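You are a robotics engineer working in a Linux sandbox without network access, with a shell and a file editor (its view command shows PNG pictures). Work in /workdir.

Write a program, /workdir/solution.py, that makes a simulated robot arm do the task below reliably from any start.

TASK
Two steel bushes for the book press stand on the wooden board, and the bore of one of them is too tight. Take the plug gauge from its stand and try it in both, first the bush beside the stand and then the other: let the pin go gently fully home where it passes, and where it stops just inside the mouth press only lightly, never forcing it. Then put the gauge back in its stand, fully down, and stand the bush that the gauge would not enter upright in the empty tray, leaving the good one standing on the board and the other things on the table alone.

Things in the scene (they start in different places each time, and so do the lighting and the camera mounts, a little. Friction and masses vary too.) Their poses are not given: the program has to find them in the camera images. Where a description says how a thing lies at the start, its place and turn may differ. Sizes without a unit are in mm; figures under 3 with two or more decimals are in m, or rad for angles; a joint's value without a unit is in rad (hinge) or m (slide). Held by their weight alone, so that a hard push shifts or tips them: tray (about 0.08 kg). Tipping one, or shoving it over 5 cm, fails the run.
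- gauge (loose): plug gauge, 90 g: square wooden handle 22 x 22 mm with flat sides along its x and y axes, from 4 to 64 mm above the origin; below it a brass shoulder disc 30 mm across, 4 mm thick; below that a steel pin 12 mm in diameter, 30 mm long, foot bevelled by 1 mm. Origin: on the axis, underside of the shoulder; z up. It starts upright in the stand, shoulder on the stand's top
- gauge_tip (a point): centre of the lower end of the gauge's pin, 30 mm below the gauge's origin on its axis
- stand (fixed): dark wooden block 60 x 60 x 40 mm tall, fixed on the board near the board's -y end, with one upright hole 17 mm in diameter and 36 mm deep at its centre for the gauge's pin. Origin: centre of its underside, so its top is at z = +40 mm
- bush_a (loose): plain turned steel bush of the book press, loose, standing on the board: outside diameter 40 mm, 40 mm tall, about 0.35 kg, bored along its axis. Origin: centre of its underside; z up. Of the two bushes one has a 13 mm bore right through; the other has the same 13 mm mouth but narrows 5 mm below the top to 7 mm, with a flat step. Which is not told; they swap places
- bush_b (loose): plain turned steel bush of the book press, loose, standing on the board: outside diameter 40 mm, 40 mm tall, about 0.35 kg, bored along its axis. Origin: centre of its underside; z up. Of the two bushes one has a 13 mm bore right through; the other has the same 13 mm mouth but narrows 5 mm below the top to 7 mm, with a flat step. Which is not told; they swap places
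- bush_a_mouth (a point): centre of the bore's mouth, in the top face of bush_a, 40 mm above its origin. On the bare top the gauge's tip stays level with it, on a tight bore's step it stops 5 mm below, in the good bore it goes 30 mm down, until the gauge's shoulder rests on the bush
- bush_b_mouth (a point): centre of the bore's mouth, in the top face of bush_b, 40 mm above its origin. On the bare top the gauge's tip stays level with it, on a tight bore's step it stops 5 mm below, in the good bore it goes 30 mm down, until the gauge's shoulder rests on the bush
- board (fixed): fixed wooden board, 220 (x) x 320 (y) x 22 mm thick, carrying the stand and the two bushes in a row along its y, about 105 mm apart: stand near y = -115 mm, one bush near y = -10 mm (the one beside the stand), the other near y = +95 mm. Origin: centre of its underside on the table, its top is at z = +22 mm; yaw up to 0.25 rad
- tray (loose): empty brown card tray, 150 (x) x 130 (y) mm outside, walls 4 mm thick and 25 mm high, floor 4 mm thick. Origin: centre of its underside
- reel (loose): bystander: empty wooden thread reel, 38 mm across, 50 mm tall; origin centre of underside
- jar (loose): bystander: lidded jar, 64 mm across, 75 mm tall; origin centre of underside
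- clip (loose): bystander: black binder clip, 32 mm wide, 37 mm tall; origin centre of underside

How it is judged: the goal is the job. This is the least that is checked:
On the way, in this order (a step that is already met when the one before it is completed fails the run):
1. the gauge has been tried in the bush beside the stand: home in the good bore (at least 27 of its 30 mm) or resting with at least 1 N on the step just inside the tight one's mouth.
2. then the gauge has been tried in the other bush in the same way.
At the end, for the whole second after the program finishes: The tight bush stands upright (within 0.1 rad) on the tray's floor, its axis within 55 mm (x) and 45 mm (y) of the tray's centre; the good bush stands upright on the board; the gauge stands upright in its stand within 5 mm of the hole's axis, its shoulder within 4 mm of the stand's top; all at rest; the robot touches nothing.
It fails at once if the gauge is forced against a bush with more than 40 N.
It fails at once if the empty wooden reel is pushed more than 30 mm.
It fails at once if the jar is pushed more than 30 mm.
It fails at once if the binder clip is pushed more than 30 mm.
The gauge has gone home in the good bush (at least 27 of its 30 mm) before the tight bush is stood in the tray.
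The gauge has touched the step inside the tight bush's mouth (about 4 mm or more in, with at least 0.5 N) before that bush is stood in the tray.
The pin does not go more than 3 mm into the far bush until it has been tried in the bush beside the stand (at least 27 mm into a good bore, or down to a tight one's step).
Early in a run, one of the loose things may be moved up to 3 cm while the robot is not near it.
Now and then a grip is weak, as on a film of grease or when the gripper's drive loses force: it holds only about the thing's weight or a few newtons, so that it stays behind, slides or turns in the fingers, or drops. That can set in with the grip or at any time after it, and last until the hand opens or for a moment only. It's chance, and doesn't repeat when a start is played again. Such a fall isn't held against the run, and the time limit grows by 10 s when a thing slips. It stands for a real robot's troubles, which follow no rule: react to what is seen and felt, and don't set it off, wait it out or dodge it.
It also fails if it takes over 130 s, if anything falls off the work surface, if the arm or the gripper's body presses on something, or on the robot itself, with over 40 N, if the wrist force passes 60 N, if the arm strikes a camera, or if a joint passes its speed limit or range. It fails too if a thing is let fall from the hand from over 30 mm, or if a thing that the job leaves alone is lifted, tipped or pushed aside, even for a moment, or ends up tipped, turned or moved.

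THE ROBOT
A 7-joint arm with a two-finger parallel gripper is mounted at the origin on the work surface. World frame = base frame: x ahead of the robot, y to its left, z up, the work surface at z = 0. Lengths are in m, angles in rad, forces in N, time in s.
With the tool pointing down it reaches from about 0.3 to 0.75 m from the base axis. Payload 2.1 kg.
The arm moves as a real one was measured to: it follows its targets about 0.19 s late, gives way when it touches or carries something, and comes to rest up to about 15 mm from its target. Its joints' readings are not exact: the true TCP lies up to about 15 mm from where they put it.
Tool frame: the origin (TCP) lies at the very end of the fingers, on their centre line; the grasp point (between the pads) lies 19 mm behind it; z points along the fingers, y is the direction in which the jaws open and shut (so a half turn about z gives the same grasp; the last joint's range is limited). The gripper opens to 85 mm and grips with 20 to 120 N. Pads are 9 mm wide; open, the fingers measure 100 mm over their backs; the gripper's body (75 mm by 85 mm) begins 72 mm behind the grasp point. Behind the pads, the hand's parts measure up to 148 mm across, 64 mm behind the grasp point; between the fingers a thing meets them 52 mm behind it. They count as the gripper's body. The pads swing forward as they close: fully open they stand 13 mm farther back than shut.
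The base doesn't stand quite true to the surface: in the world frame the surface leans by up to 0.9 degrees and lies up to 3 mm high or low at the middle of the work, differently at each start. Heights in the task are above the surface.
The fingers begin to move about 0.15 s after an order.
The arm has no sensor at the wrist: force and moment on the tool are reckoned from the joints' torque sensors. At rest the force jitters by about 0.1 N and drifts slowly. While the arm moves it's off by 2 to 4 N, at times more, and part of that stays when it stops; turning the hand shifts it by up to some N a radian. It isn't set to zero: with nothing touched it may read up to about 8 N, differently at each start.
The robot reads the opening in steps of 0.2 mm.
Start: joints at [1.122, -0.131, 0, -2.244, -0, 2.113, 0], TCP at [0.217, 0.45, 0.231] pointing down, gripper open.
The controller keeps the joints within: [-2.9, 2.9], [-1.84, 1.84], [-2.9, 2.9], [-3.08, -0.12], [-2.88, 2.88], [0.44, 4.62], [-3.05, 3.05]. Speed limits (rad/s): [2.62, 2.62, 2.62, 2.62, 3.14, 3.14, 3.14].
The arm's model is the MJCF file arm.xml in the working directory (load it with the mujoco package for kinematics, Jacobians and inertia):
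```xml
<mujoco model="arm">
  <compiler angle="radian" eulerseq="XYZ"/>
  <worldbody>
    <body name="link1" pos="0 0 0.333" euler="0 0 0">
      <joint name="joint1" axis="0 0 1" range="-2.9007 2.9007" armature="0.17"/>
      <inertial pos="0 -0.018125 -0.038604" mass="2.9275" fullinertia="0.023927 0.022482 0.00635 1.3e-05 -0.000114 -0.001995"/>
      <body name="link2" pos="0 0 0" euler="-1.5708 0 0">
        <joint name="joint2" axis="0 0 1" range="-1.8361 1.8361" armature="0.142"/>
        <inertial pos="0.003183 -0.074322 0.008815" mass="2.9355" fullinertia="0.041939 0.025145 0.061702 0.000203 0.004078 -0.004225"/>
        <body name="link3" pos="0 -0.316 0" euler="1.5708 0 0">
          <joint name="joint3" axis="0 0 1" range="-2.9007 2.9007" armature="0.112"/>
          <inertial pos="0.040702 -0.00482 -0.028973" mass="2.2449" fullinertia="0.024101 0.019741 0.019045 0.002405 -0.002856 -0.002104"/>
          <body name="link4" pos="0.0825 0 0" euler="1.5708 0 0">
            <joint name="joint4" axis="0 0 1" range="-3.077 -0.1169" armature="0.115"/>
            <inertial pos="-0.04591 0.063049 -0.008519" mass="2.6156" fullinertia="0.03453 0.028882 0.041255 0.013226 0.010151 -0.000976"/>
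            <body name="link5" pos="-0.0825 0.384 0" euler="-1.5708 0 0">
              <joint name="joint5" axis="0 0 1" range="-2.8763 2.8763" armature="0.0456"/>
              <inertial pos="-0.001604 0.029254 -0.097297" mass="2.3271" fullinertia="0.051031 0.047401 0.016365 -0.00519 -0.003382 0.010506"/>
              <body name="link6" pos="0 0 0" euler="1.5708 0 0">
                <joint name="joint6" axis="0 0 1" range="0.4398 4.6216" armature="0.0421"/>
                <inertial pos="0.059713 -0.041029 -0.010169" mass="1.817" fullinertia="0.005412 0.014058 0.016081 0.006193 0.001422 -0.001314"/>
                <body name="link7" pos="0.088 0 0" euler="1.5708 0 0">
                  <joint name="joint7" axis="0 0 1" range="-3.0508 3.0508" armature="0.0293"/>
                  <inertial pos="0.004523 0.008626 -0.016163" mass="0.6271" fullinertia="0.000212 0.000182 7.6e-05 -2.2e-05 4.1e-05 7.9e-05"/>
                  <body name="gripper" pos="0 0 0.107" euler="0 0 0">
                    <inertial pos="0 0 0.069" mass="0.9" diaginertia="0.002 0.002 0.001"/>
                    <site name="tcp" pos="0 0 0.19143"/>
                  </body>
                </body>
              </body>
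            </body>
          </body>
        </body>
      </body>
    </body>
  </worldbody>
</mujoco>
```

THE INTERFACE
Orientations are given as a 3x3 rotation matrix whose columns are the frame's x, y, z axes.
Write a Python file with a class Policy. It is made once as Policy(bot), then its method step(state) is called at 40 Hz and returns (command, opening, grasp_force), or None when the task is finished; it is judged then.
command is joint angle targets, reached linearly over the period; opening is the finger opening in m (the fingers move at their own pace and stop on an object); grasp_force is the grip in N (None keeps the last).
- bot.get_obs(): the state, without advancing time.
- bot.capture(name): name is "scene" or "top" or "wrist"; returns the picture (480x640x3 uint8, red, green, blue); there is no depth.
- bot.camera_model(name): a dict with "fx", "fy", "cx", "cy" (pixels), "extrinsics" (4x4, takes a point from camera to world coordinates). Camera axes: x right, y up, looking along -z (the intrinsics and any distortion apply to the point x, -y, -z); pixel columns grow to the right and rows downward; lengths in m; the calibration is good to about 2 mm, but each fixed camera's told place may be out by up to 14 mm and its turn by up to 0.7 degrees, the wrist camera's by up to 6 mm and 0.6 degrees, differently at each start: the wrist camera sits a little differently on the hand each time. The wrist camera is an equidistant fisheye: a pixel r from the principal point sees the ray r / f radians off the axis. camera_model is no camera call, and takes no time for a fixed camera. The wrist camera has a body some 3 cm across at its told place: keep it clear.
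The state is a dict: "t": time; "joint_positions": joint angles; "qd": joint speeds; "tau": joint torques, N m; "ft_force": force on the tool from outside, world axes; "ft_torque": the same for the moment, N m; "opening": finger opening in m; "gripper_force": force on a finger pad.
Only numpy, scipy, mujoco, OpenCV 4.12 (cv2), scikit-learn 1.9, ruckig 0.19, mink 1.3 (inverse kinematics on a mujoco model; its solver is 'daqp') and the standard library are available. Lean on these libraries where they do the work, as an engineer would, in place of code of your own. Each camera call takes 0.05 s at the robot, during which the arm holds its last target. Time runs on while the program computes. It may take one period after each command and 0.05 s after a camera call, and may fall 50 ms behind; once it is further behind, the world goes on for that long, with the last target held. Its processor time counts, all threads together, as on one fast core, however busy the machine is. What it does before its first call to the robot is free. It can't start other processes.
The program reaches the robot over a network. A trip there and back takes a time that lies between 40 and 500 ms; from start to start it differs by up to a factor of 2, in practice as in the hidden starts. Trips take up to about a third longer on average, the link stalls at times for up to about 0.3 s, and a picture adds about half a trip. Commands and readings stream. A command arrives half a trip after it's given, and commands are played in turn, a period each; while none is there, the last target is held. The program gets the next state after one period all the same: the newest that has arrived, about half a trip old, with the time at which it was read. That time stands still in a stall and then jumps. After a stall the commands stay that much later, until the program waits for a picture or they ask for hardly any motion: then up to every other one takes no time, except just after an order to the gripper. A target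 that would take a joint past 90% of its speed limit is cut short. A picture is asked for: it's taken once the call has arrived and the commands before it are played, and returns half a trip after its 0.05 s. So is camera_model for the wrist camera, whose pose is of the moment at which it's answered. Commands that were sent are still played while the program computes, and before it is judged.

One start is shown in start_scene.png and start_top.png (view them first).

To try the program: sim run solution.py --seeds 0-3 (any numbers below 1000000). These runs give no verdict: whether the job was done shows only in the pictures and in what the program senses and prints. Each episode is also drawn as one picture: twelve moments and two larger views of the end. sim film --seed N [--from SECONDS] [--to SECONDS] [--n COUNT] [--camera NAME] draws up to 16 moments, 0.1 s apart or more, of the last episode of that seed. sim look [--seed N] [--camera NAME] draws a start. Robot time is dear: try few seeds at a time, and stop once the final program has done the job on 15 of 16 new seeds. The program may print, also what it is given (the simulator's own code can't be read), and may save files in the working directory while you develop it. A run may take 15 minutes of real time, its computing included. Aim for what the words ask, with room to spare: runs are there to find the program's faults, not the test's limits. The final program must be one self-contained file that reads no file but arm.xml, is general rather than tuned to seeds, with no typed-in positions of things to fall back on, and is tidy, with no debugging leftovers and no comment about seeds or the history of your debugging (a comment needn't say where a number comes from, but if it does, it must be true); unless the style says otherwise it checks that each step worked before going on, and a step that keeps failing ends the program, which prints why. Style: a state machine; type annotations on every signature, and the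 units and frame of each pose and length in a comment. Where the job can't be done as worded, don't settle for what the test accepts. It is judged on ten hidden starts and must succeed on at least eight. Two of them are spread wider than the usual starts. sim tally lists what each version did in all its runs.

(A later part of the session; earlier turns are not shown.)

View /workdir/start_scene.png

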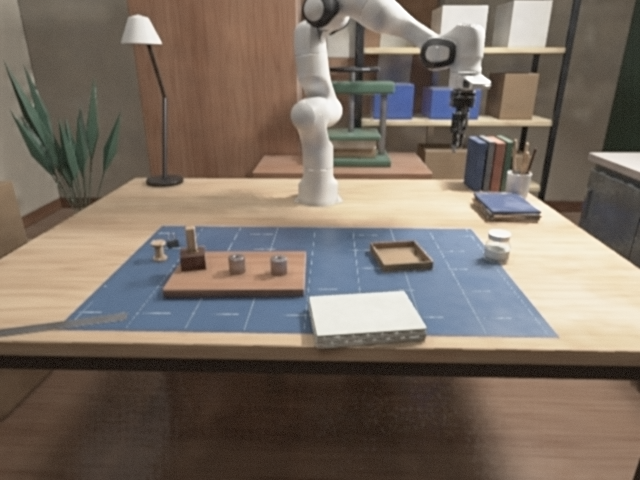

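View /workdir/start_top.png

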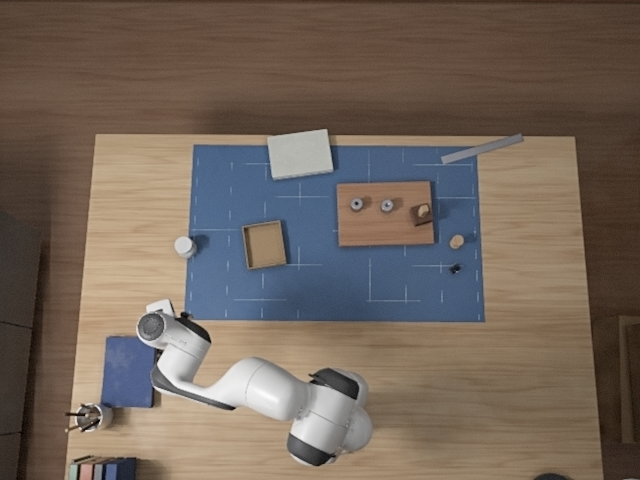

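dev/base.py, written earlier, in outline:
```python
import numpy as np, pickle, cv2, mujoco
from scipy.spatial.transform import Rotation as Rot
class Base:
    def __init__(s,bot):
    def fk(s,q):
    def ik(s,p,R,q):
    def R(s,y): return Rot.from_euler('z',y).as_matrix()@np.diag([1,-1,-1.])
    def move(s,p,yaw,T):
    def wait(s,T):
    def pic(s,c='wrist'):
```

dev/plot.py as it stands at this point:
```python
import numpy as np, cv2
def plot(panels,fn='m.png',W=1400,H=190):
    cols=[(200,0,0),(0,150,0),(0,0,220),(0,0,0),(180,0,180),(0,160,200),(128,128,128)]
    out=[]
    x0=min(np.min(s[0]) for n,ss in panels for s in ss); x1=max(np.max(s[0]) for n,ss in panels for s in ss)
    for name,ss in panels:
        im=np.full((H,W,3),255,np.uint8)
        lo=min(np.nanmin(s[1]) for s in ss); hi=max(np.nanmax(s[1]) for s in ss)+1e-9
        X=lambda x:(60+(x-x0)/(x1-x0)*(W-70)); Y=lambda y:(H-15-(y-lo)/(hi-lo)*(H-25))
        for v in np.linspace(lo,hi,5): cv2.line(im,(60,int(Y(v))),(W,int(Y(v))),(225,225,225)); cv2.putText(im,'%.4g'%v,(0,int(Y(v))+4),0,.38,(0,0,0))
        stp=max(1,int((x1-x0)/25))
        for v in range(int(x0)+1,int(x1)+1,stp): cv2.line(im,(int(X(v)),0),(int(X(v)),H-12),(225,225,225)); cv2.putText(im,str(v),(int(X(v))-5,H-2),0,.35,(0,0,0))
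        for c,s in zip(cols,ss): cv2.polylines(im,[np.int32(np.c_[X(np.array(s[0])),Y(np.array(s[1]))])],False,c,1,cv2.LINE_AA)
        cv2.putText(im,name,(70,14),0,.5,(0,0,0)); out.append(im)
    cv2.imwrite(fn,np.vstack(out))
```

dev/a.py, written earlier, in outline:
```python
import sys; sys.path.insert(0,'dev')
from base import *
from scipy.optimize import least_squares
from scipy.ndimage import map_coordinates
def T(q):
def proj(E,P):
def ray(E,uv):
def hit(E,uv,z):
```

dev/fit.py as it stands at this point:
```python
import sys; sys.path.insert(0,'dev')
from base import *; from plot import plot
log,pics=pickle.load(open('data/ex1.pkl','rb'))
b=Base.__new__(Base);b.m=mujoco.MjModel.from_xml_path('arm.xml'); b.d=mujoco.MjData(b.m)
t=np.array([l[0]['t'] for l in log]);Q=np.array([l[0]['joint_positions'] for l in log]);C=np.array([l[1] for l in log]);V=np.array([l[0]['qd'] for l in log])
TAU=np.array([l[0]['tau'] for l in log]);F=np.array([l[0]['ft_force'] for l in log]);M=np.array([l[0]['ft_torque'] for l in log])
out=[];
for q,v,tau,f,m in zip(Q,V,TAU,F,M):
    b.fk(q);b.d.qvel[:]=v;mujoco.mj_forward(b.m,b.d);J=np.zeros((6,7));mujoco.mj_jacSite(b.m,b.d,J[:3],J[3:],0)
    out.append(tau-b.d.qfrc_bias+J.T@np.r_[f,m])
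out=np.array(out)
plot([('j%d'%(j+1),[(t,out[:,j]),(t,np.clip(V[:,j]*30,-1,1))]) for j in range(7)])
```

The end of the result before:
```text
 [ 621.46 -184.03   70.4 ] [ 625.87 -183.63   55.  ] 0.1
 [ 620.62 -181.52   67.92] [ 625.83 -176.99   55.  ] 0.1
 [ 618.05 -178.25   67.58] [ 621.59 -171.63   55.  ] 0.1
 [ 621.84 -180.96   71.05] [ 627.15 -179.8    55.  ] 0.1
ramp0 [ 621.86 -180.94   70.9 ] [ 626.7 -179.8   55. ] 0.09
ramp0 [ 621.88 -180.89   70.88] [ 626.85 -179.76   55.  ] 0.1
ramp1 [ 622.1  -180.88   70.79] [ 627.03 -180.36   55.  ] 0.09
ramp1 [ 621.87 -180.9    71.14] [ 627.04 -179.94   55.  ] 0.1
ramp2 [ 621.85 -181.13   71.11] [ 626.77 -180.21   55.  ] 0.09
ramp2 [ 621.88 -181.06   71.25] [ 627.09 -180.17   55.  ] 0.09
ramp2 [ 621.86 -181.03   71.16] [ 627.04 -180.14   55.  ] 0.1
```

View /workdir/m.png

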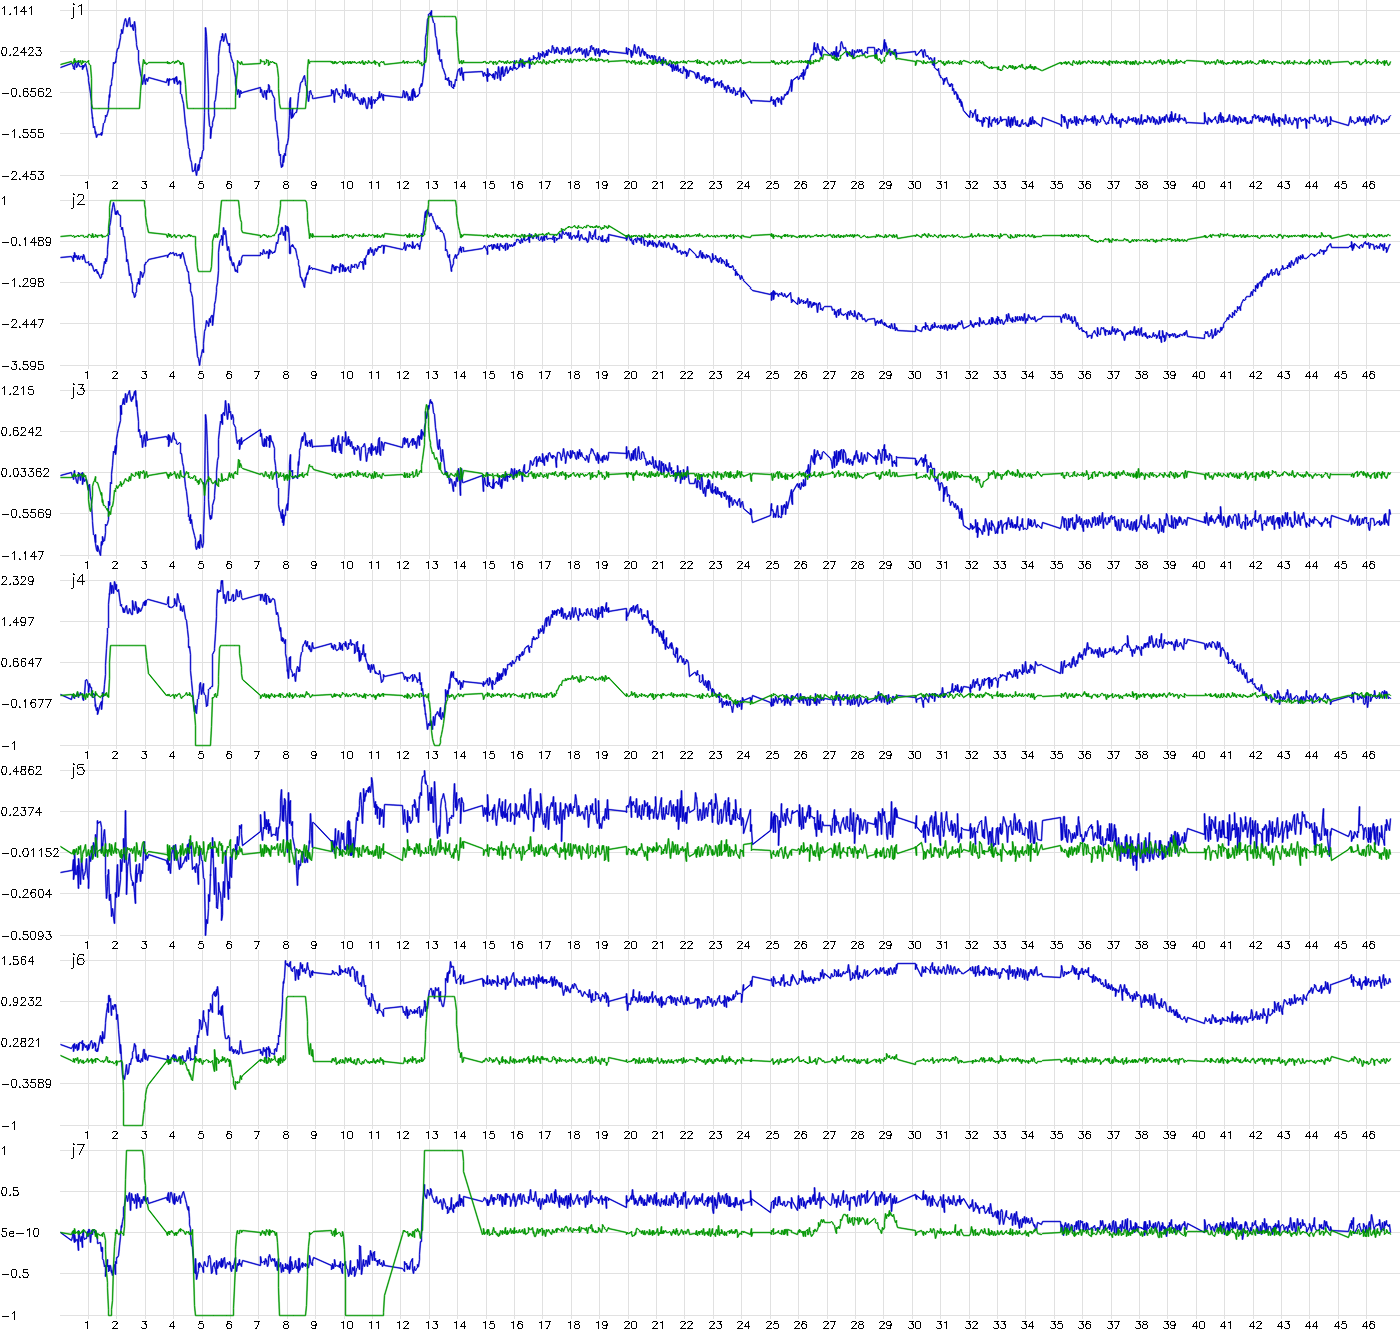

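```bash
cd /workdir; cat > dev/fit.py <<'E'
import sys; sys.path.insert(0,'dev')
from base import *; from plot import plot
from scipy.optimize import least_squares
log,pics=pickle.load(open('data/ex1.pkl','rb'))
b=Base.__new__(Base);b.m=mujoco.MjModel.from_xml_path('arm.xml'); b.d=mujoco.MjData(b.m)
t=np.array([l[0]['t'] for l in log]);Q=np.array([l[0]['joint_positions'] for l in log]);C=np.array([l[1] for l in log]);V=np.array([l[0]['qd'] for l in log])
TAU=np.array([l[0]['tau'] for l in log]);F=np.array([l[0]['ft_force'] for l in log]);M=np.array([l[0]['ft_torque'] for l in log])
out=[];JJ=[];ZZ=[]
for q,v,tau,f,m in zip(Q,V,TAU,F,M):
    b.fk(q);b.d.qvel[:]=v;mujoco.mj_forward(b.m,b.d);J=np.zeros((6,7));mujoco.mj_jacSite(b.m,b.d,J[:3],J[3:],0)
    out.append(tau-b.d.qfrc_bias+J.T@np.r_[f,m]);JJ.append(J);ZZ.append(b.d.site_xmat[0].reshape(3,3)[:,2].copy())
out=np.array(out);JJ=np.array(JJ);ZZ=np.array(ZZ)
k=t>15
def model(x,L):
    Cd=np.vstack([np.repeat(C[:1],L,0),C[:-L]])
    J=JJ.copy();J[:,:3]+=np.cross(JJ[:,3:],(ZZ*x[0])[:,:,None],axis=1)
    K=np.einsum('nai,a,naj->nij',J,np.r_[[x[1]]*3,[x[2]]*3],J)+np.diag([40,30,50,25,35,25,10])*x[3]
    D=np.einsum('nai,a,naj->nij',J,np.r_[[37]*3,[2]*3],J)+np.diag([4,6,5,5,3,2,1])
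    return np.einsum('nij,nj->ni',K,Cd-Q)-x[4]*np.einsum('nij,nj->ni',D,V)
for L in (12,14,16,18,20,22):
    def res(x):
        r=(model(x,L)-out)[k];return (r-r.mean(0)).ravel()
    o=least_squares(res,[-.19,400,15,1,1],x_scale=[.1,100,5,1,1]);print(L,o.x,np.std(o.fun))
x=[-.19,400,15,1,1];m=model(x,17)
for i in np.where(np.diff(t)>.45)[0]+1: print('%.1f'%t[i],model(x,1)[i].round(2),np.sign((Q[i]-Q[i-22]).round(4)))
E
python dev/fit.py
```

```text
12 [ -0.2373 358.6355   9.8304   1.0129   1.4295] 0.089549611302407
14 [ -0.2356 366.1819  10.829    1.0083   1.2737] 0.0826472326798962
16 [ -0.234  373.4076  11.8129   1.0031   1.0931] 0.07687413025212804
18 [ -0.2325 380.2842  12.7763   0.9972   0.8892] 0.07260520279071653
20 [ -0.2312 386.8019  13.7143   0.9908   0.6636] 0.07015686432555567
22 [ -0.23   392.8795  14.6177   0.9839   0.4155] 0.06979897257567723
3.7 [-0.1   0.41  0.81  1.32  0.2  -0.57  0.46] [-1.  1.  0.  1.  0. -1.  1.]
7.0 [-0.35  0.44  0.68  1.28 -0.05 -0.61 -0.31] [-1.  1.  1.  1.  0. -1. -1.]
9.6 [-0.37 -0.02  0.62  0.3  -0.07  0.62 -0.35] [-1.  1.  1.  0.  0.  1. -1.]
12.1 [-0.39 -0.04  0.6   0.33 -0.06  0.63 -0.35] [ 0.  0.  0.  0.  0.  0. -1.]
14.9 [ 0.07  0.38  0.1  -0.24  0.18  0.63  0.45] [1. 1. 0. 0. 0. 1. 1.]
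19.9 [0.54 0.66 0.46 1.18 0.2  0.32 0.45] [1. 1. 0. 1. 0. 0. 1.]
25.0 [-0.45 -0.84 -0.28 -0.7   0.16  0.49  0.4 ] [ 0.  0.  0. -1.  0.  0.  0.]
30.1 [ 0.55 -1.7   0.47 -0.7   0.19  0.64  0.45] [ 1.  0.  0. -1.  0.  1.  1.]
35.2 [-0.92 -1.45 -0.46 -0.01  0.04  0.62  0.11] [-1.  0.  0.  0.  0.  1.  0.]
40.3 [-0.92 -1.8  -0.46  0.34  0.05 -0.14  0.11] [ 0. -1.  0.  0.  0.  0.  0.]
45.4 [-0.92  0.61 -0.45 -0.71  0.05  0.42  0.12] [ 0.  0.  0. -1.  0.  0.  0.]
```

```bash
cd /workdir; cat > dev/p1_vision.py <<'E'
"""Try two bushes with a plug gauge, put the gauge back and set the tight bush in the tray.

Units are m, rad, N and s unless a comment says otherwise. Poses are 4x4 matrices.
Frames:
  base   the robot's base.
  table  the base frame tilted and raised so that the work surface is z = 0. It is found
         with the wrist camera; positions of things and of the hand are all given in it.
  tool   origin at the TCP, z along the fingers, y along the jaws' travel.
  gauge  origin on the axis at the underside of the shoulder, z up the handle.
A "place" is (x, y, yaw) in the table frame.
"""
from __future__ import annotations

from collections import Counter
from dataclasses import dataclass, field
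from enum import Enum, auto
from typing import Any, Callable, Generator, Sequence

import cv2
import mink
import mujoco
import numpy as np
import ruckig
from scipy.ndimage import gaussian_filter1d, map_coordinates
from scipy.optimize import least_squares
from scipy.spatial.transform import Rotation

cv2.setNumThreads(1)

Array = np.ndarray
Steps = Generator[None, None, Any]  # yields once per control period

PERIOD = 0.025  # s

# Heights above the work surface, m, table frame.
BOARD_TOP = 0.022
BUSH_TOP = 0.062
STAND_TOP = 0.062
TRAY_FLOOR = 0.004
# Sizes of the things, m.
BUSH_HEIGHT = 0.040
BUSH_WIDTH = 0.040
STEP_DEPTH = 0.005
PIN_LENGTH = 0.030
HANDLE_WIDTH = 0.022
HANDLE_TOP = 0.064  # above the gauge's origin
SHOULDER_RADIUS = 0.015
SHOULDER_TOP = 0.004  # above the gauge's origin
STAND_ALONG_BOARD = -0.115  # rough y of the stand in the board's frame


class Failure(Exception):
    """A step that cannot be done; the message says why."""


# ------------------------------------------------------------------------------ geometry

def pose(position: Sequence[float], rotvec: Sequence[float] = (0.0, 0.0, 0.0)) -> Array:
    """Pose from a position (m) and a rotation vector (rad), in the caller's frame."""
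    matrix = np.eye(4)
    matrix[:3, :3] = cv2.Rodrigues(np.asarray(rotvec, float))[0]
    matrix[:3, 3] = position
    return matrix


def pointing_down(xy: Sequence[float], z: float, yaw: float) -> Array:
    """Tool pose (table frame) with the fingers straight down and tool x at `yaw`."""
    return pose((xy[0], xy[1], z), (0.0, 0.0, yaw)) @ np.diag([1.0, -1.0, -1.0, 1.0])


def shifted(matrix: Array, offset: Sequence[float]) -> Array:
    """The pose moved by `offset` (m, in the frame in which the pose is given)."""
    return pose(offset) @ matrix


def apply(matrix: Array, points: Array) -> Array:
    """Points (m) taken from a pose's own frame to the frame in which it is given."""
    return points @ matrix[:3, :3].T + matrix[:3, 3]


def turned(xy: Array, yaw: float) -> Array:
    """Planar vectors turned by `yaw`."""
    c, s = np.cos(yaw), np.sin(yaw)
    return xy @ np.array([[c, s], [-s, c]])


def wrapped(angle: float, period: float) -> float:
    """The equivalent of `angle` nearest to zero."""
    return (angle + period / 2) % period - period / 2


def at_height(xy: Array, z: float) -> Array:
    """Planar points (m) given the height z (m)."""
    return np.concatenate([xy, np.full(xy.shape[:-1] + (1,), z)], axis=-1)


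# -------------------------------------------------------------------------------- vision

@dataclass
class View:
    """One picture with the model of the camera that took it."""

    image: Array  # float RGB
    lens: dict[str, Any]  # fx, fy, cx, cy in pixels
    camera: Array  # camera pose, table frame
    fisheye: bool = False
    clear: Array | None = None  # 1 where the hand does not block the view
    joints: Array | None = None  # joint readings when it was taken

    def project(self, points: Array) -> Array:
        """Pixels (column, row) of points (m, table frame)."""
        local = (points - self.camera[:3, 3]) @ self.camera[:3, :3] * (1.0, -1.0, -1.0)
        if self.fisheye:
            radius = np.hypot(local[..., 0], local[..., 1]) + 1e-12
            scale = np.arctan2(radius, local[..., 2]) / radius
        else:
            scale = 1.0 / local[..., 2]
        focal = (self.lens["fx"], self.lens["fy"])
        return local[..., :2] * scale[..., None] * focal + (self.lens["cx"], self.lens["cy"])

    def on_plane(self, pixels: Array, z: float) -> Array:
        """Where the pixels' rays meet the level plane at height z: x, y in m, table frame."""
        flat = (pixels - (self.lens["cx"], self.lens["cy"])) / (self.lens["fx"], self.lens["fy"])
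        if self.fisheye:
            angle = np.linalg.norm(flat, axis=-1, keepdims=True) + 1e-12
            flat = flat * np.tan(angle) / angle
        rays = at_height(flat * (1.0, -1.0), -1.0) @ self.camera[:3, :3].T
        return self.camera[:2, 3] + rays[..., :2] * (z - self.camera[2, 3]) / rays[..., 2:]

    def sample(self, values: Array, pixels: Array) -> Array:
        """A one-channel image read at the pixels; NaN outside it and behind the hand."""
        if self.clear is not None:
            values = np.where(self.clear > 0, values, np.float32(np.nan))
        return map_coordinates(values, [pixels[..., 1], pixels[..., 0]], order=1, cval=np.nan)


def warmth(image: Array) -> Array:
    """High on wood and card, low on the blue mat."""
    return (image[..., 0] - image[..., 2]) / (image[..., 0] + image[..., 2] + 20.0)


def greyness(image: Array) -> Array:
    """High on bare steel, low on anything coloured."""
    return -np.abs(warmth(image))


def colourlessness(image: Array) -> Array:
    """Like greyness, but linear in the pixel values, so that highlights shift no edge."""
    return -np.abs(image[..., 0] - image[..., 2]) / 200.0


def lightness(image: Array) -> Array:
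    return np.sqrt(image[..., 1] / 255.0)


def darkness(image: Array) -> Array:
    return -lightness(image)


@dataclass(frozen=True)
class Outline:
    """The level top of a thing: a rectangle, or a disc if `is_round`."""

    size: tuple[float, float]  # m, along its own x and y
    height: float  # m, table frame
    band: float  # m, width of the strips compared on either side of the edge
    cue: Callable[[Array], Array]  # image measure that is higher inside than outside
    edge_cue: Callable[[Array], Array]  # the same, for locating the edge finely
    contrast: float  # least step in `cue` for the thing to count as seen
    is_round: bool = False

    def distance(self, xy: Array, place: Array) -> Array:
        """Signed distance (m, positive outside) of points (m, table frame) from the edge."""
        local = turned(xy - place[:2], -place[2])
        if self.is_round:
            return np.linalg.norm(local, axis=-1) - self.size[0] / 2
        return np.max(np.abs(local) - np.array(self.size) / 2, axis=-1)

    def edge(self, place: Array) -> tuple[Array, Array]:
        """Points along the edge (m, table frame) and their outward normals."""
        if self.is_round:
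            angles = np.linspace(0.0, 2 * np.pi, 72, endpoint=False)
            normals = np.c_[np.cos(angles), np.sin(angles)]
            return place[:2] + normals * self.size[0] / 2, normals
        normals = np.repeat([[1.0, 0.0], [0.0, 1.0], [-1.0, 0.0], [0.0, -1.0]], 20, axis=0)
        along = np.tile(np.linspace(-0.8, 0.8, 20), 4)[:, None] * normals[:, ::-1]
        points = (normals + along) * np.array(self.size) / 2
        return place[:2] + turned(points, place[2]), turned(normals, place[2])


# Bevelled things show their outline a little below their top face.
BOARD = Outline((0.220, 0.320), BOARD_TOP - 0.001, 0.016, warmth, warmth, 0.15)
TRAY = Outline((0.150, 0.130), 0.020, 0.016, warmth, warmth, 0.15)
STAND = Outline((0.060, 0.060), STAND_TOP - 0.0005, 0.008, darkness, darkness, 0.03)
HANDLE = Outline((HANDLE_WIDTH, HANDLE_WIDTH), STAND_TOP + HANDLE_TOP - 0.001, 0.004,
                 lightness, lightness, 0.05)
BUSH = Outline((BUSH_WIDTH, BUSH_WIDTH), BUSH_TOP - 0.001, 0.007, greyness, colourlessness,
               0.08, is_round=True)


def search(view: View, outline: Outline, centre: Array, reach: Sequence[float],
           yaws: Sequence[float] = (0.0,),
           allowed: Callable[[Array], Array] | None = None) -> Array | None:
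    """Best place for the outline within `reach` (m, in x and y) of `centre` (m, table frame).

    The picture is redrawn as seen from above, and matched with the outline at each yaw.
    `allowed` may rule out centres. Returns None if nothing there looks like the thing.
    """
    cell = outline.band / 4  # m

    def grid(half: Array) -> Array:
        return np.moveaxis(np.mgrid[-half[0]:half[0] + 1, -half[1]:half[1] + 1], 0, -1) * cell

    margin = np.full(2, int((np.hypot(*outline.size) / 2 + outline.band) / cell))
    span = np.ceil(np.array(reach) / cell).astype(int)
    pixels = view.project(at_height(centre[:2] + grid(span + margin), outline.height))
    values = view.sample(outline.cue(view.image), pixels)
    seen = np.isfinite(values).astype(np.float32)
    values = np.nan_to_num(values).astype(np.float32)
    centres = centre[:2] + grid(span)
    permitted = allowed(centres) if allowed else True

    def strip_mean(strip: Array) -> tuple[Array, Array]:
        kernel = (strip / strip.sum()).astype(np.float32)
        share = cv2.matchTemplate(seen, kernel, cv2.TM_CCORR)
        return cv2.matchTemplate(values, kernel, cv2.TM_CCORR) / np.maximum(share, 1e-3), share

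    best, best_score = None, outline.contrast
    for yaw in yaws:
        distance = outline.distance(grid(margin), np.array([0.0, 0.0, yaw]))
        inside, share_in = strip_mean((distance < 0) & (distance > -outline.band))
        outside, share_out = strip_mean((distance > 0) & (distance < outline.band))
        share = np.minimum(share_in, share_out)
        score = (inside - outside) * np.clip(share / 0.4, 0.0, 1.0) * permitted
        peak = np.unravel_index(np.argmax(score), score.shape)
        if score[peak] > best_score:
            best, best_score = np.r_[centres[peak], yaw], score[peak]
    return best


def strongest_drop(view: View, values: Array, lines: Array) -> tuple[Array, Array]:
    """Pixel at which `values` falls fastest along each line of pixels, and the size of the fall.

    `lines` is (line, sample, 2). The fall is zero where a line shows no edge.
    """
    profiles = view.sample(values, lines)
    spacing = np.median(np.linalg.norm(lines[:, 1] - lines[:, 0], axis=-1))  # pixels
    slopes = -gaussian_filter1d(profiles, 1.0 / spacing, axis=1, order=1, mode="nearest") / spacing
    whole = np.isfinite(slopes).all(axis=1)
    slopes = np.nan_to_num(slopes)
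    peak = np.argmax(slopes, axis=1)
    rows = np.arange(len(lines))
    found = whole & (peak > 0) & (peak < lines.shape[1] - 1)
    return lines[rows, peak], slopes[rows, peak] * found


def refine(view: View, outline: Outline, place: Array) -> tuple[Array, Array] | None:
    """Fit the outline to its edges near `place`. Returns the place and the edge pixels."""
    values = outline.edge_cue(view.image)
    pixels = np.empty((0, 2))
    tolerance = outline.band / 8  # m
    for reach in (outline.band * 0.6, outline.band * 0.35):
        points, normals = outline.edge(place)
        lines = points[:, None] + normals[:, None] * np.linspace(-reach, reach, 61)[:, None]
        pixels, drop = strongest_drop(view, values, view.project(at_height(lines, outline.height)))
        usable = drop > max(0.3 * np.percentile(drop, 85), 0.004)
        if not outline.is_round:  # a side that faces the camera hides the top's edge
            usable &= np.sum((view.camera[:2, 3] - points) * normals, axis=1) < 0.004
        pixels = pixels[usable]
        if len(pixels) < 16:
            return None
        xy = view.on_plane(pixels, outline.height)
        start = place
        place = least_squares(
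            lambda p: np.r_[outline.distance(xy, p) / tolerance, (p - start) * (50.0, 50.0, 1.0)],
            start, loss="cauchy", f_scale=0.5, x_scale=(1e-3, 1e-3, 1e-2), max_nfev=12).x
        pixels = pixels[np.abs(outline.distance(xy, place)) < 1.5 * tolerance]
    return (place, pixels) if len(pixels) >= 16 else None


def hand_mask(polygon: Sequence[Sequence[int]]) -> Array:
    """Wrist-picture mask that is 0 inside the polygon (pixels) and 1 elsewhere."""
    return cv2.fillPoly(np.ones((480, 640), np.uint8), [np.array(polygon, np.int32)], 0)


CLEAR_OF_OPEN_HAND = hand_mask([(0, 480), (70, 345), (150, 335), (215, 280), (275, 280),
                                (270, 370), (320, 392), (455, 392), (465, 365), (435, 280),
                                (500, 280), (570, 325), (640, 325), (640, 480)])


# ---------------------------------------------------------------------------- kinematics

@dataclass
class Calibration:
    """Corrections to the told geometry, as one vector (see SPREAD for its layout)."""

    # Expected size of each: offsets of joints 2 to 6 (rad); the table's height (m) and
    # lean (rad, about x and y) in the base frame; the wrist camera's shift (m) and turn
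    # (rad) in the tool frame.
    SPREAD = np.array([0.006] * 5 + [0.003, 0.008, 0.008] + [0.003, 0.003, 0.0005] + [0.006] * 3)

    values: Array = field(default_factory=lambda: np.zeros(14))

    def __post_init__(self) -> None:
        v = self.values
        self.joint_offsets = np.r_[0.0, v[:5], 0.0]
        self.table = pose((0.0, 0.0, v[5]), (v[6], v[7], 0.0))  # base frame
        self.to_table = np.linalg.inv(self.table)

    def mount(self, told: Array) -> Array:
        """The wrist camera's pose in the tool frame, from the told one."""
        corrected = pose((0.0, 0.0, 0.0), self.values[11:14]) @ told
        corrected[:3, 3] = told[:3, 3] + self.values[8:11]
        return corrected


class Kinematics:
    """The arm's model, between joint readings and tool poses in the table frame."""

    def __init__(self) -> None:
        self.model = mujoco.MjModel.from_xml_path("arm.xml")
        self.data = mujoco.MjData(self.model)
        self.calibration = Calibration()
        self.configuration = mink.Configuration(self.model)
        self.tool_task = mink.FrameTask("tcp", "site", position_cost=1.0, orientation_cost=0.5)
        self.elbow_task = mink.PostureTask(self.model, cost=[0, 0, 1.0, 0, 0, 0, 0])

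    def tool(self, joints: Array, calibration: Calibration | None = None) -> Array:
        """Tool pose (table frame) for the joint readings."""
        calibration = calibration or self.calibration
        self.data.qpos[:] = joints + calibration.joint_offsets
        mujoco.mj_kinematics(self.model, self.data)
        in_base = np.eye(4)
        in_base[:3, :3] = self.data.site_xmat[0].reshape(3, 3)
        in_base[:3, 3] = self.data.site_xpos[0]
        return calibration.to_table @ in_base

    def joints_for(self, tool: Array, near: Array) -> Array:
        """Joint readings near `near` that give the tool pose (table frame); joint 3 is kept."""
        offsets = self.calibration.joint_offsets
        self.configuration.update(near + offsets)
        self.elbow_task.set_target(near + offsets)
        self.tool_task.set_target(mink.SE3.from_matrix(self.calibration.table @ tool))
        for _ in range(10):
            step = mink.solve_ik(self.configuration, [self.tool_task, self.elbow_task], 1.0,
                                 "daqp", damping=1e-6)
            self.configuration.integrate_inplace(step, 1.0)
            if np.abs(step).max() < 2e-3:
                return self.configuration.q - offsets
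        raise Failure(f"the arm cannot reach {tool[:3, 3].round(3)}")

    def flange_jacobian(self, joints: Array) -> Array:
        """6x7 Jacobian of the flange, base frame."""
        self.tool(joints)
        mujoco.mj_comPos(self.model, self.data)
        jacobian = np.zeros((6, 7))
        mujoco.mj_jacBody(self.model, self.data, jacobian[:3], jacobian[3:],
                          self.model.body("gripper").id)
        return jacobian


@dataclass
class Sighting:
    """The edge pixels of one outline in one wrist picture."""

    view: View
    outline: Outline
    place: Array
    pixels: Array


def calibrate(kinematics: Kinematics, told_mount: Array, sightings: list[Sighting]
              ) -> tuple[Calibration, dict[Outline, Array], float]:
    """Fit the calibration and the places of still things to sightings from several poses.

    `told_mount` is the camera's told pose in the tool frame. Returns the calibration,
    the places and the median misfit of the edges (m).
    """
    guesses = {sighting.outline: sighting.place for sighting in sightings}
    views = {id(sighting.view): sighting.view for sighting in sightings}.values()
    count = len(Calibration.SPREAD)
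    edge_noise = 0.0005  # m

    def unpack(x: Array) -> tuple[Calibration, dict[Outline, Array]]:
        moves = x[count:].reshape(-1, 3) * (0.003, 0.003, 0.02)
        return (Calibration(x[:count] * Calibration.SPREAD),
                {outline: guess + move for (outline, guess), move in zip(guesses.items(), moves)})

    def misfits(x: Array) -> Array:
        calibration, places = unpack(x)
        mount = calibration.mount(told_mount)
        for view in views:
            view.camera = kinematics.tool(view.joints, calibration) @ mount
        return np.concatenate([
            s.outline.distance(s.view.on_plane(s.pixels, s.outline.height), places[s.outline])
            for s in sightings])

    def residuals(x: Array) -> Array:
        edges = misfits(x) / edge_noise
        return np.r_[edges / (1.0 + edges ** 2) ** 0.25, x[:count]]

    solution = least_squares(residuals, np.zeros(count + 3 * len(guesses)), method="lm",
                             ftol=1e-4, x_scale=1.0).x
    return *unpack(solution), float(np.median(np.abs(misfits(solution))))
E
cat > dev/a.py <<'E'
import sys,time,pickle; sys.path.insert(0,'dev')
from p1_vision import *
np.set_printoptions(precision=4,suppress=True)
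log,pics=pickle.load(open('data/ex1.pkl','rb'))
K=Kinematics()
X=np.array([[0,-.96998,-.2432,-.06816],[-1,0,0,.01486],[0,.2432,-.96998,-.17132],[0,0,0,1]])
lens=dict(fx=430.845,fy=430.845,cx=314.609,cy=236.059)
tv=View(pics[0][1].astype(np.float32),pics[0][4],pics[0][4]['extrinsics'])
def findall(tv):
    t=time.time();b=search(tv,BOARD,np.array([.55,0]),(.25,.45),np.arange(-.45,.46,.06))
    tr=search(tv,TRAY,np.array([.55,0]),(.3,.55),np.arange(-.75,.8,.1),lambda xy:BOARD.distance(xy,b)>.05);print(b,tr,time.time()-t);return b,tr
for i in range(1,9): findall(View(cv2.imread(f'pics/look_{i}.png')[...,::-1].astype(np.float32),tv.lens,tv.camera))
b,tr=findall(tv)
S=[];out=[];V=[]
for p in pics[2:6]+pics[-2:-1]:
    q=p[2]['joint_positions'];v=View(p[1].astype(np.float32),lens,K.tool(q)@X,True,CLEAR_OF_OPEN_HAND,q);V.append(v)
    t=time.time()
    b=search(v,BOARD,b,(.05,.05),b[2]+np.arange(-.06,.07,.03));r=refine(v,BOARD,b);b=r[0];S.append(Sighting(v,BOARD,*r))
    s=search(v,STAND,b[:2]+turned(np.array([0,-.115]),b[2]),(.05,.03),np.arange(-.75,.8,.1));r=refine(v,STAND,s);S.append(Sighting(v,STAND,*r))
    h=search(v,HANDLE,r[0],(.008,.008),np.arange(-.75,.8,.1));r=refine(v,HANDLE,h)
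    if r:S.append(Sighting(v,HANDLE,*r))
    print(b,s,h,r and r[0],time.time()-t)
    im=cv2.resize(p[1][...,::-1],None,fx=1,fy=1)*(v.clear[...,None]*.5+.5);im=im.astype(np.uint8)
    for s in S:
        if s.view is v:
            for u in s.pixels: cv2.circle(im,tuple(np.int32(u.round())),1,(0,255,0),-1)
    out.append(im)
cv2.imwrite('m.png',np.vstack([np.hstack(out[:2]),np.hstack(out[2:4])]))
for sub in ([0,1,2,3,4],[0,2],[0,1,2],[1,2,3]):
    t=time.time();c,pl,mis=calibrate(K,X,[s for s in S if any(s.view is V[i] for i in sub)]);print(sub,c.values*1e3,list(pl.values()),mis,time.time()-t)
    for v in V:
        v.camera=K.tool(v.joints,c)@c.mount(X)
        bb=search(v,BUSH,np.array([.62,-.18]),(.03,.03));r=refine(v,BUSH,bb)
        o=least_squares(lambda x:(np.linalg.norm(v.on_plane(r[1],x[2])-x[:2],axis=1)-.02)*1e3,np.r_[r[0][:2],.06],loss='cauchy',f_scale=.3)
        print('   ',r[0]*1e3,len(r[1]),o.x*1e3)
E
OMP_NUM_THREADS=1 python dev/a.py
```

View /workdir/m.png

```text
[ 0.602 -0.156 -0.27 ] [0.614 0.224 0.05 ] 0.1309370994567871
[ 0.586 -0.128  0.21 ] [0.526 0.272 0.25 ] 0.13199186325073242
[ 0.634 -0.116 -0.21 ] [ 0.51   0.304 -0.05 ] 0.13393425941467285
[ 0.594 -0.08  -0.03 ] [0.558 0.28  0.15 ] 0.1305558681488037
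[ 0.57  -0.152 -0.27 ] [ 0.554  0.372 -0.05 ] 0.1330242156982422
[ 0.534 -0.124 -0.09 ] [0.526 0.296 0.15 ] 0.13638854026794434
[ 0.45  -0.172 -0.09 ] [0.498 0.144 0.15 ] 0.12644672393798828
[ 0.578 -0.016 -0.21 ] [ 0.55   0.348 -0.35 ] 0.12936973571777344
[ 0.602 -0.156 -0.27 ] [0.614 0.224 0.05 ] 0.11954545974731445
Traceback (most recent call last):
  File "/workdir/dev/a.py", line 19, in <module>
    s=search(v,STAND,b[:2]+turned(np.array([0,-.115]),b[2]),(.05,.03),np.arange(-.75,.8,.1));r=refine(v,STAND,s);S.append(Sighting(v,STAND,*r))
                                                                                                                          ~~~~~~~~^^^^^^^^^^^^
TypeError: Value after * must be an iterable, not NoneType
```

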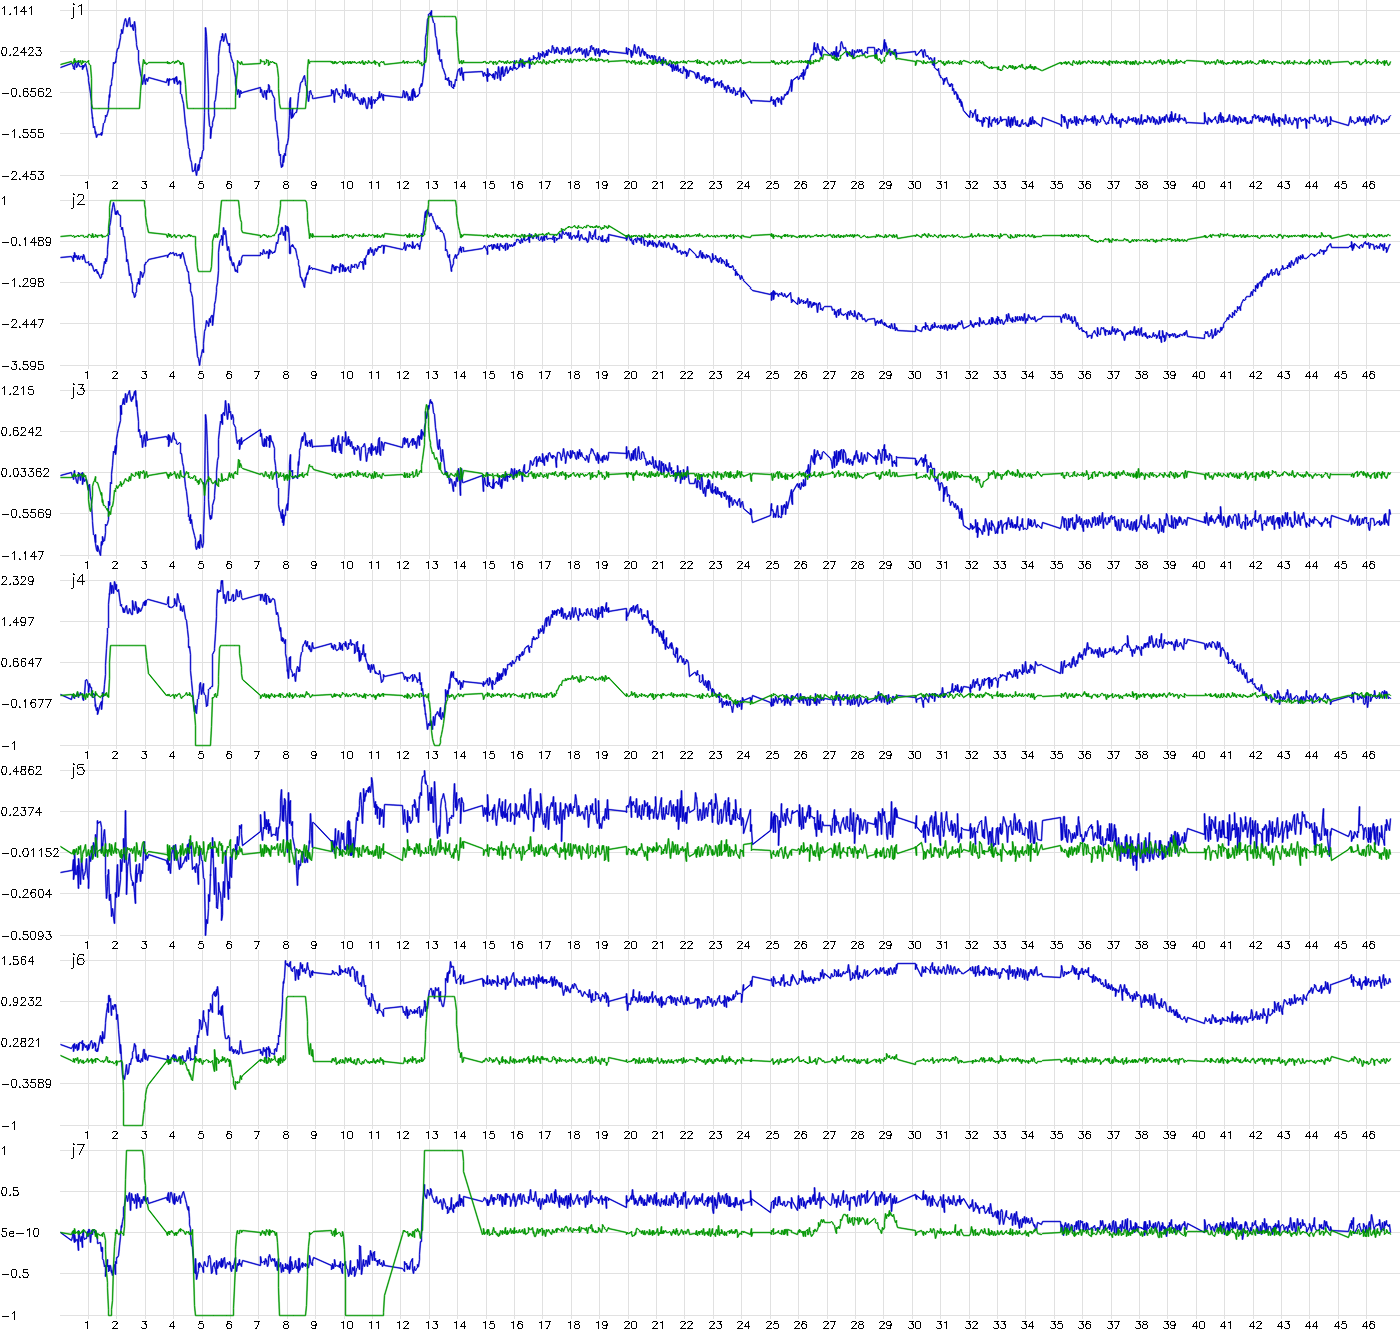

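```bash
cd /workdir; python - <<'E'
s=open('dev/p1_vision.py').read()
s=s.replace('''def refine(view: View, outline: Outline, place: Array) -> tuple[Array, Array] | None:
    """Fit the outline to its edges near `place`. Returns the place and the edge pixels."""
    values = outline.edge_cue(view.image)
    pixels = np.empty((0, 2))
    tolerance = outline.band / 8  # m
    for reach in (outline.band * 0.6, outline.band * 0.35):
        points, normals = outline.edge(place)
        lines = points[:, None] + normals[:, None] * np.linspace(-reach, reach, 61)[:, None]
        pixels, drop = strongest_drop(view, values, view.project(at_height(lines, outline.height)))
''','''@dataclass
class Sighting:
    """One outline as found in one picture."""

    view: View
    outline: Outline
    place: Array
    height: float  # m, table frame, as judged from its apparent size
    pixels: Array  # along its edge


def refine(view: View, outline: Outline, place: Array | None,
           height_doubt: float = 0.0005) -> Sighting | None:
    """Fit the outline to its edges near `place`, its height known to `height_doubt` (m)."""
    if place is None:
        return None
    values = outline.edge_cue(view.image)
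    tolerance = outline.band / 10  # m
    fit = np.r_[place, outline.height]
    for reach in (outline.band * 0.6, outline.band * 0.35):
        points, normals = outline.edge(fit[:3])
        lines = points[:, None] + normals[:, None] * np.linspace(-reach, reach, 61)[:, None]
        pixels, drop = strongest_drop(view, values, view.project(at_height(lines, fit[3])))
''')
a=s.index('        xy = view.on_plane(pixels, outline.height)');b=s.index('def hand_mask')
s=s[:a]+'''
        def misfit(p: Array) -> Array:
            return outline.distance(view.on_plane(pixels, p[3]), p[:3]) / tolerance

        def residuals(p: Array) -> Array:
            edges = misfit(p)
            return np.r_[edges / (1.0 + 4.0 * edges ** 2) ** 0.35, (p[:3] - place) * (20, 20, 1),
                         (p[3] - outline.height) / height_doubt]

        fit = least_squares(residuals, fit, method="lm", ftol=1e-4,
                            x_scale=(1e-3, 1e-3, 1e-2, 1e-3)).x
        pixels = pixels[np.abs(misfit(fit)) < 1.5]
    return Sighting(view, outline, fit[:3], fit[3], pixels) if len(pixels) >= 16 else None


'''+s[b:]
a=s.index('@dataclass\nclass Sighting:\n    """The edge pixels');b=s.index('def calibrate')
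s=s[:a]+s[b:]
open('dev/p1_vision.py','w').write(s)
s=open('dev/a.py').read()
s=s.replace("r=refine(v,BOARD,b);b=r[0];S.append(Sighting(v,BOARD,*r))","r=refine(v,BOARD,b,.01);b=r.place;S.append(r)")
s=s.replace("r=refine(v,STAND,s);S.append(Sighting(v,STAND,*r))","r=refine(v,STAND,s,.01);S+=[r] if r else []")
s=s.replace("HANDLE,r[0],(.008,.008)","HANDLE,s,(.012,.012)").replace("refine(v,HANDLE,h)","refine(v,HANDLE,h,.01)").replace("Sighting(v,HANDLE,*r)","r").replace("r and r[0]","r and r.place").replace("r[0]","r.place").replace("r[1]","r.pixels").replace("for i in range(1,9): findall","for i in []: findall")
open('dev/a.py','w').write(s)
E
OMP_NUM_THREADS=1 python dev/a.py
```

View /workdir/m.png

```text
[ 0.602 -0.156 -0.27 ] [0.614 0.224 0.05 ] 0.12632012367248535
[ 0.6035 -0.1658 -0.2364] [ 0.6266 -0.2476 -0.75  ] None None 0.10246920585632324
[ 0.6021 -0.164  -0.2336] [ 0.5835 -0.3058 -0.15  ] None None 0.10081601142883301
Traceback (most recent call last):
  File "/workdir/dev/a.py", line 18, in <module>
    b=search(v,BOARD,b,(.05,.05),b[2]+np.arange(-.06,.07,.03));r=refine(v,BOARD,b,.01);b=r.place;S.append(r)
                                                                                         ^^^^^^^
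AttributeError: 'NoneType' object has no attribute 'place'
```

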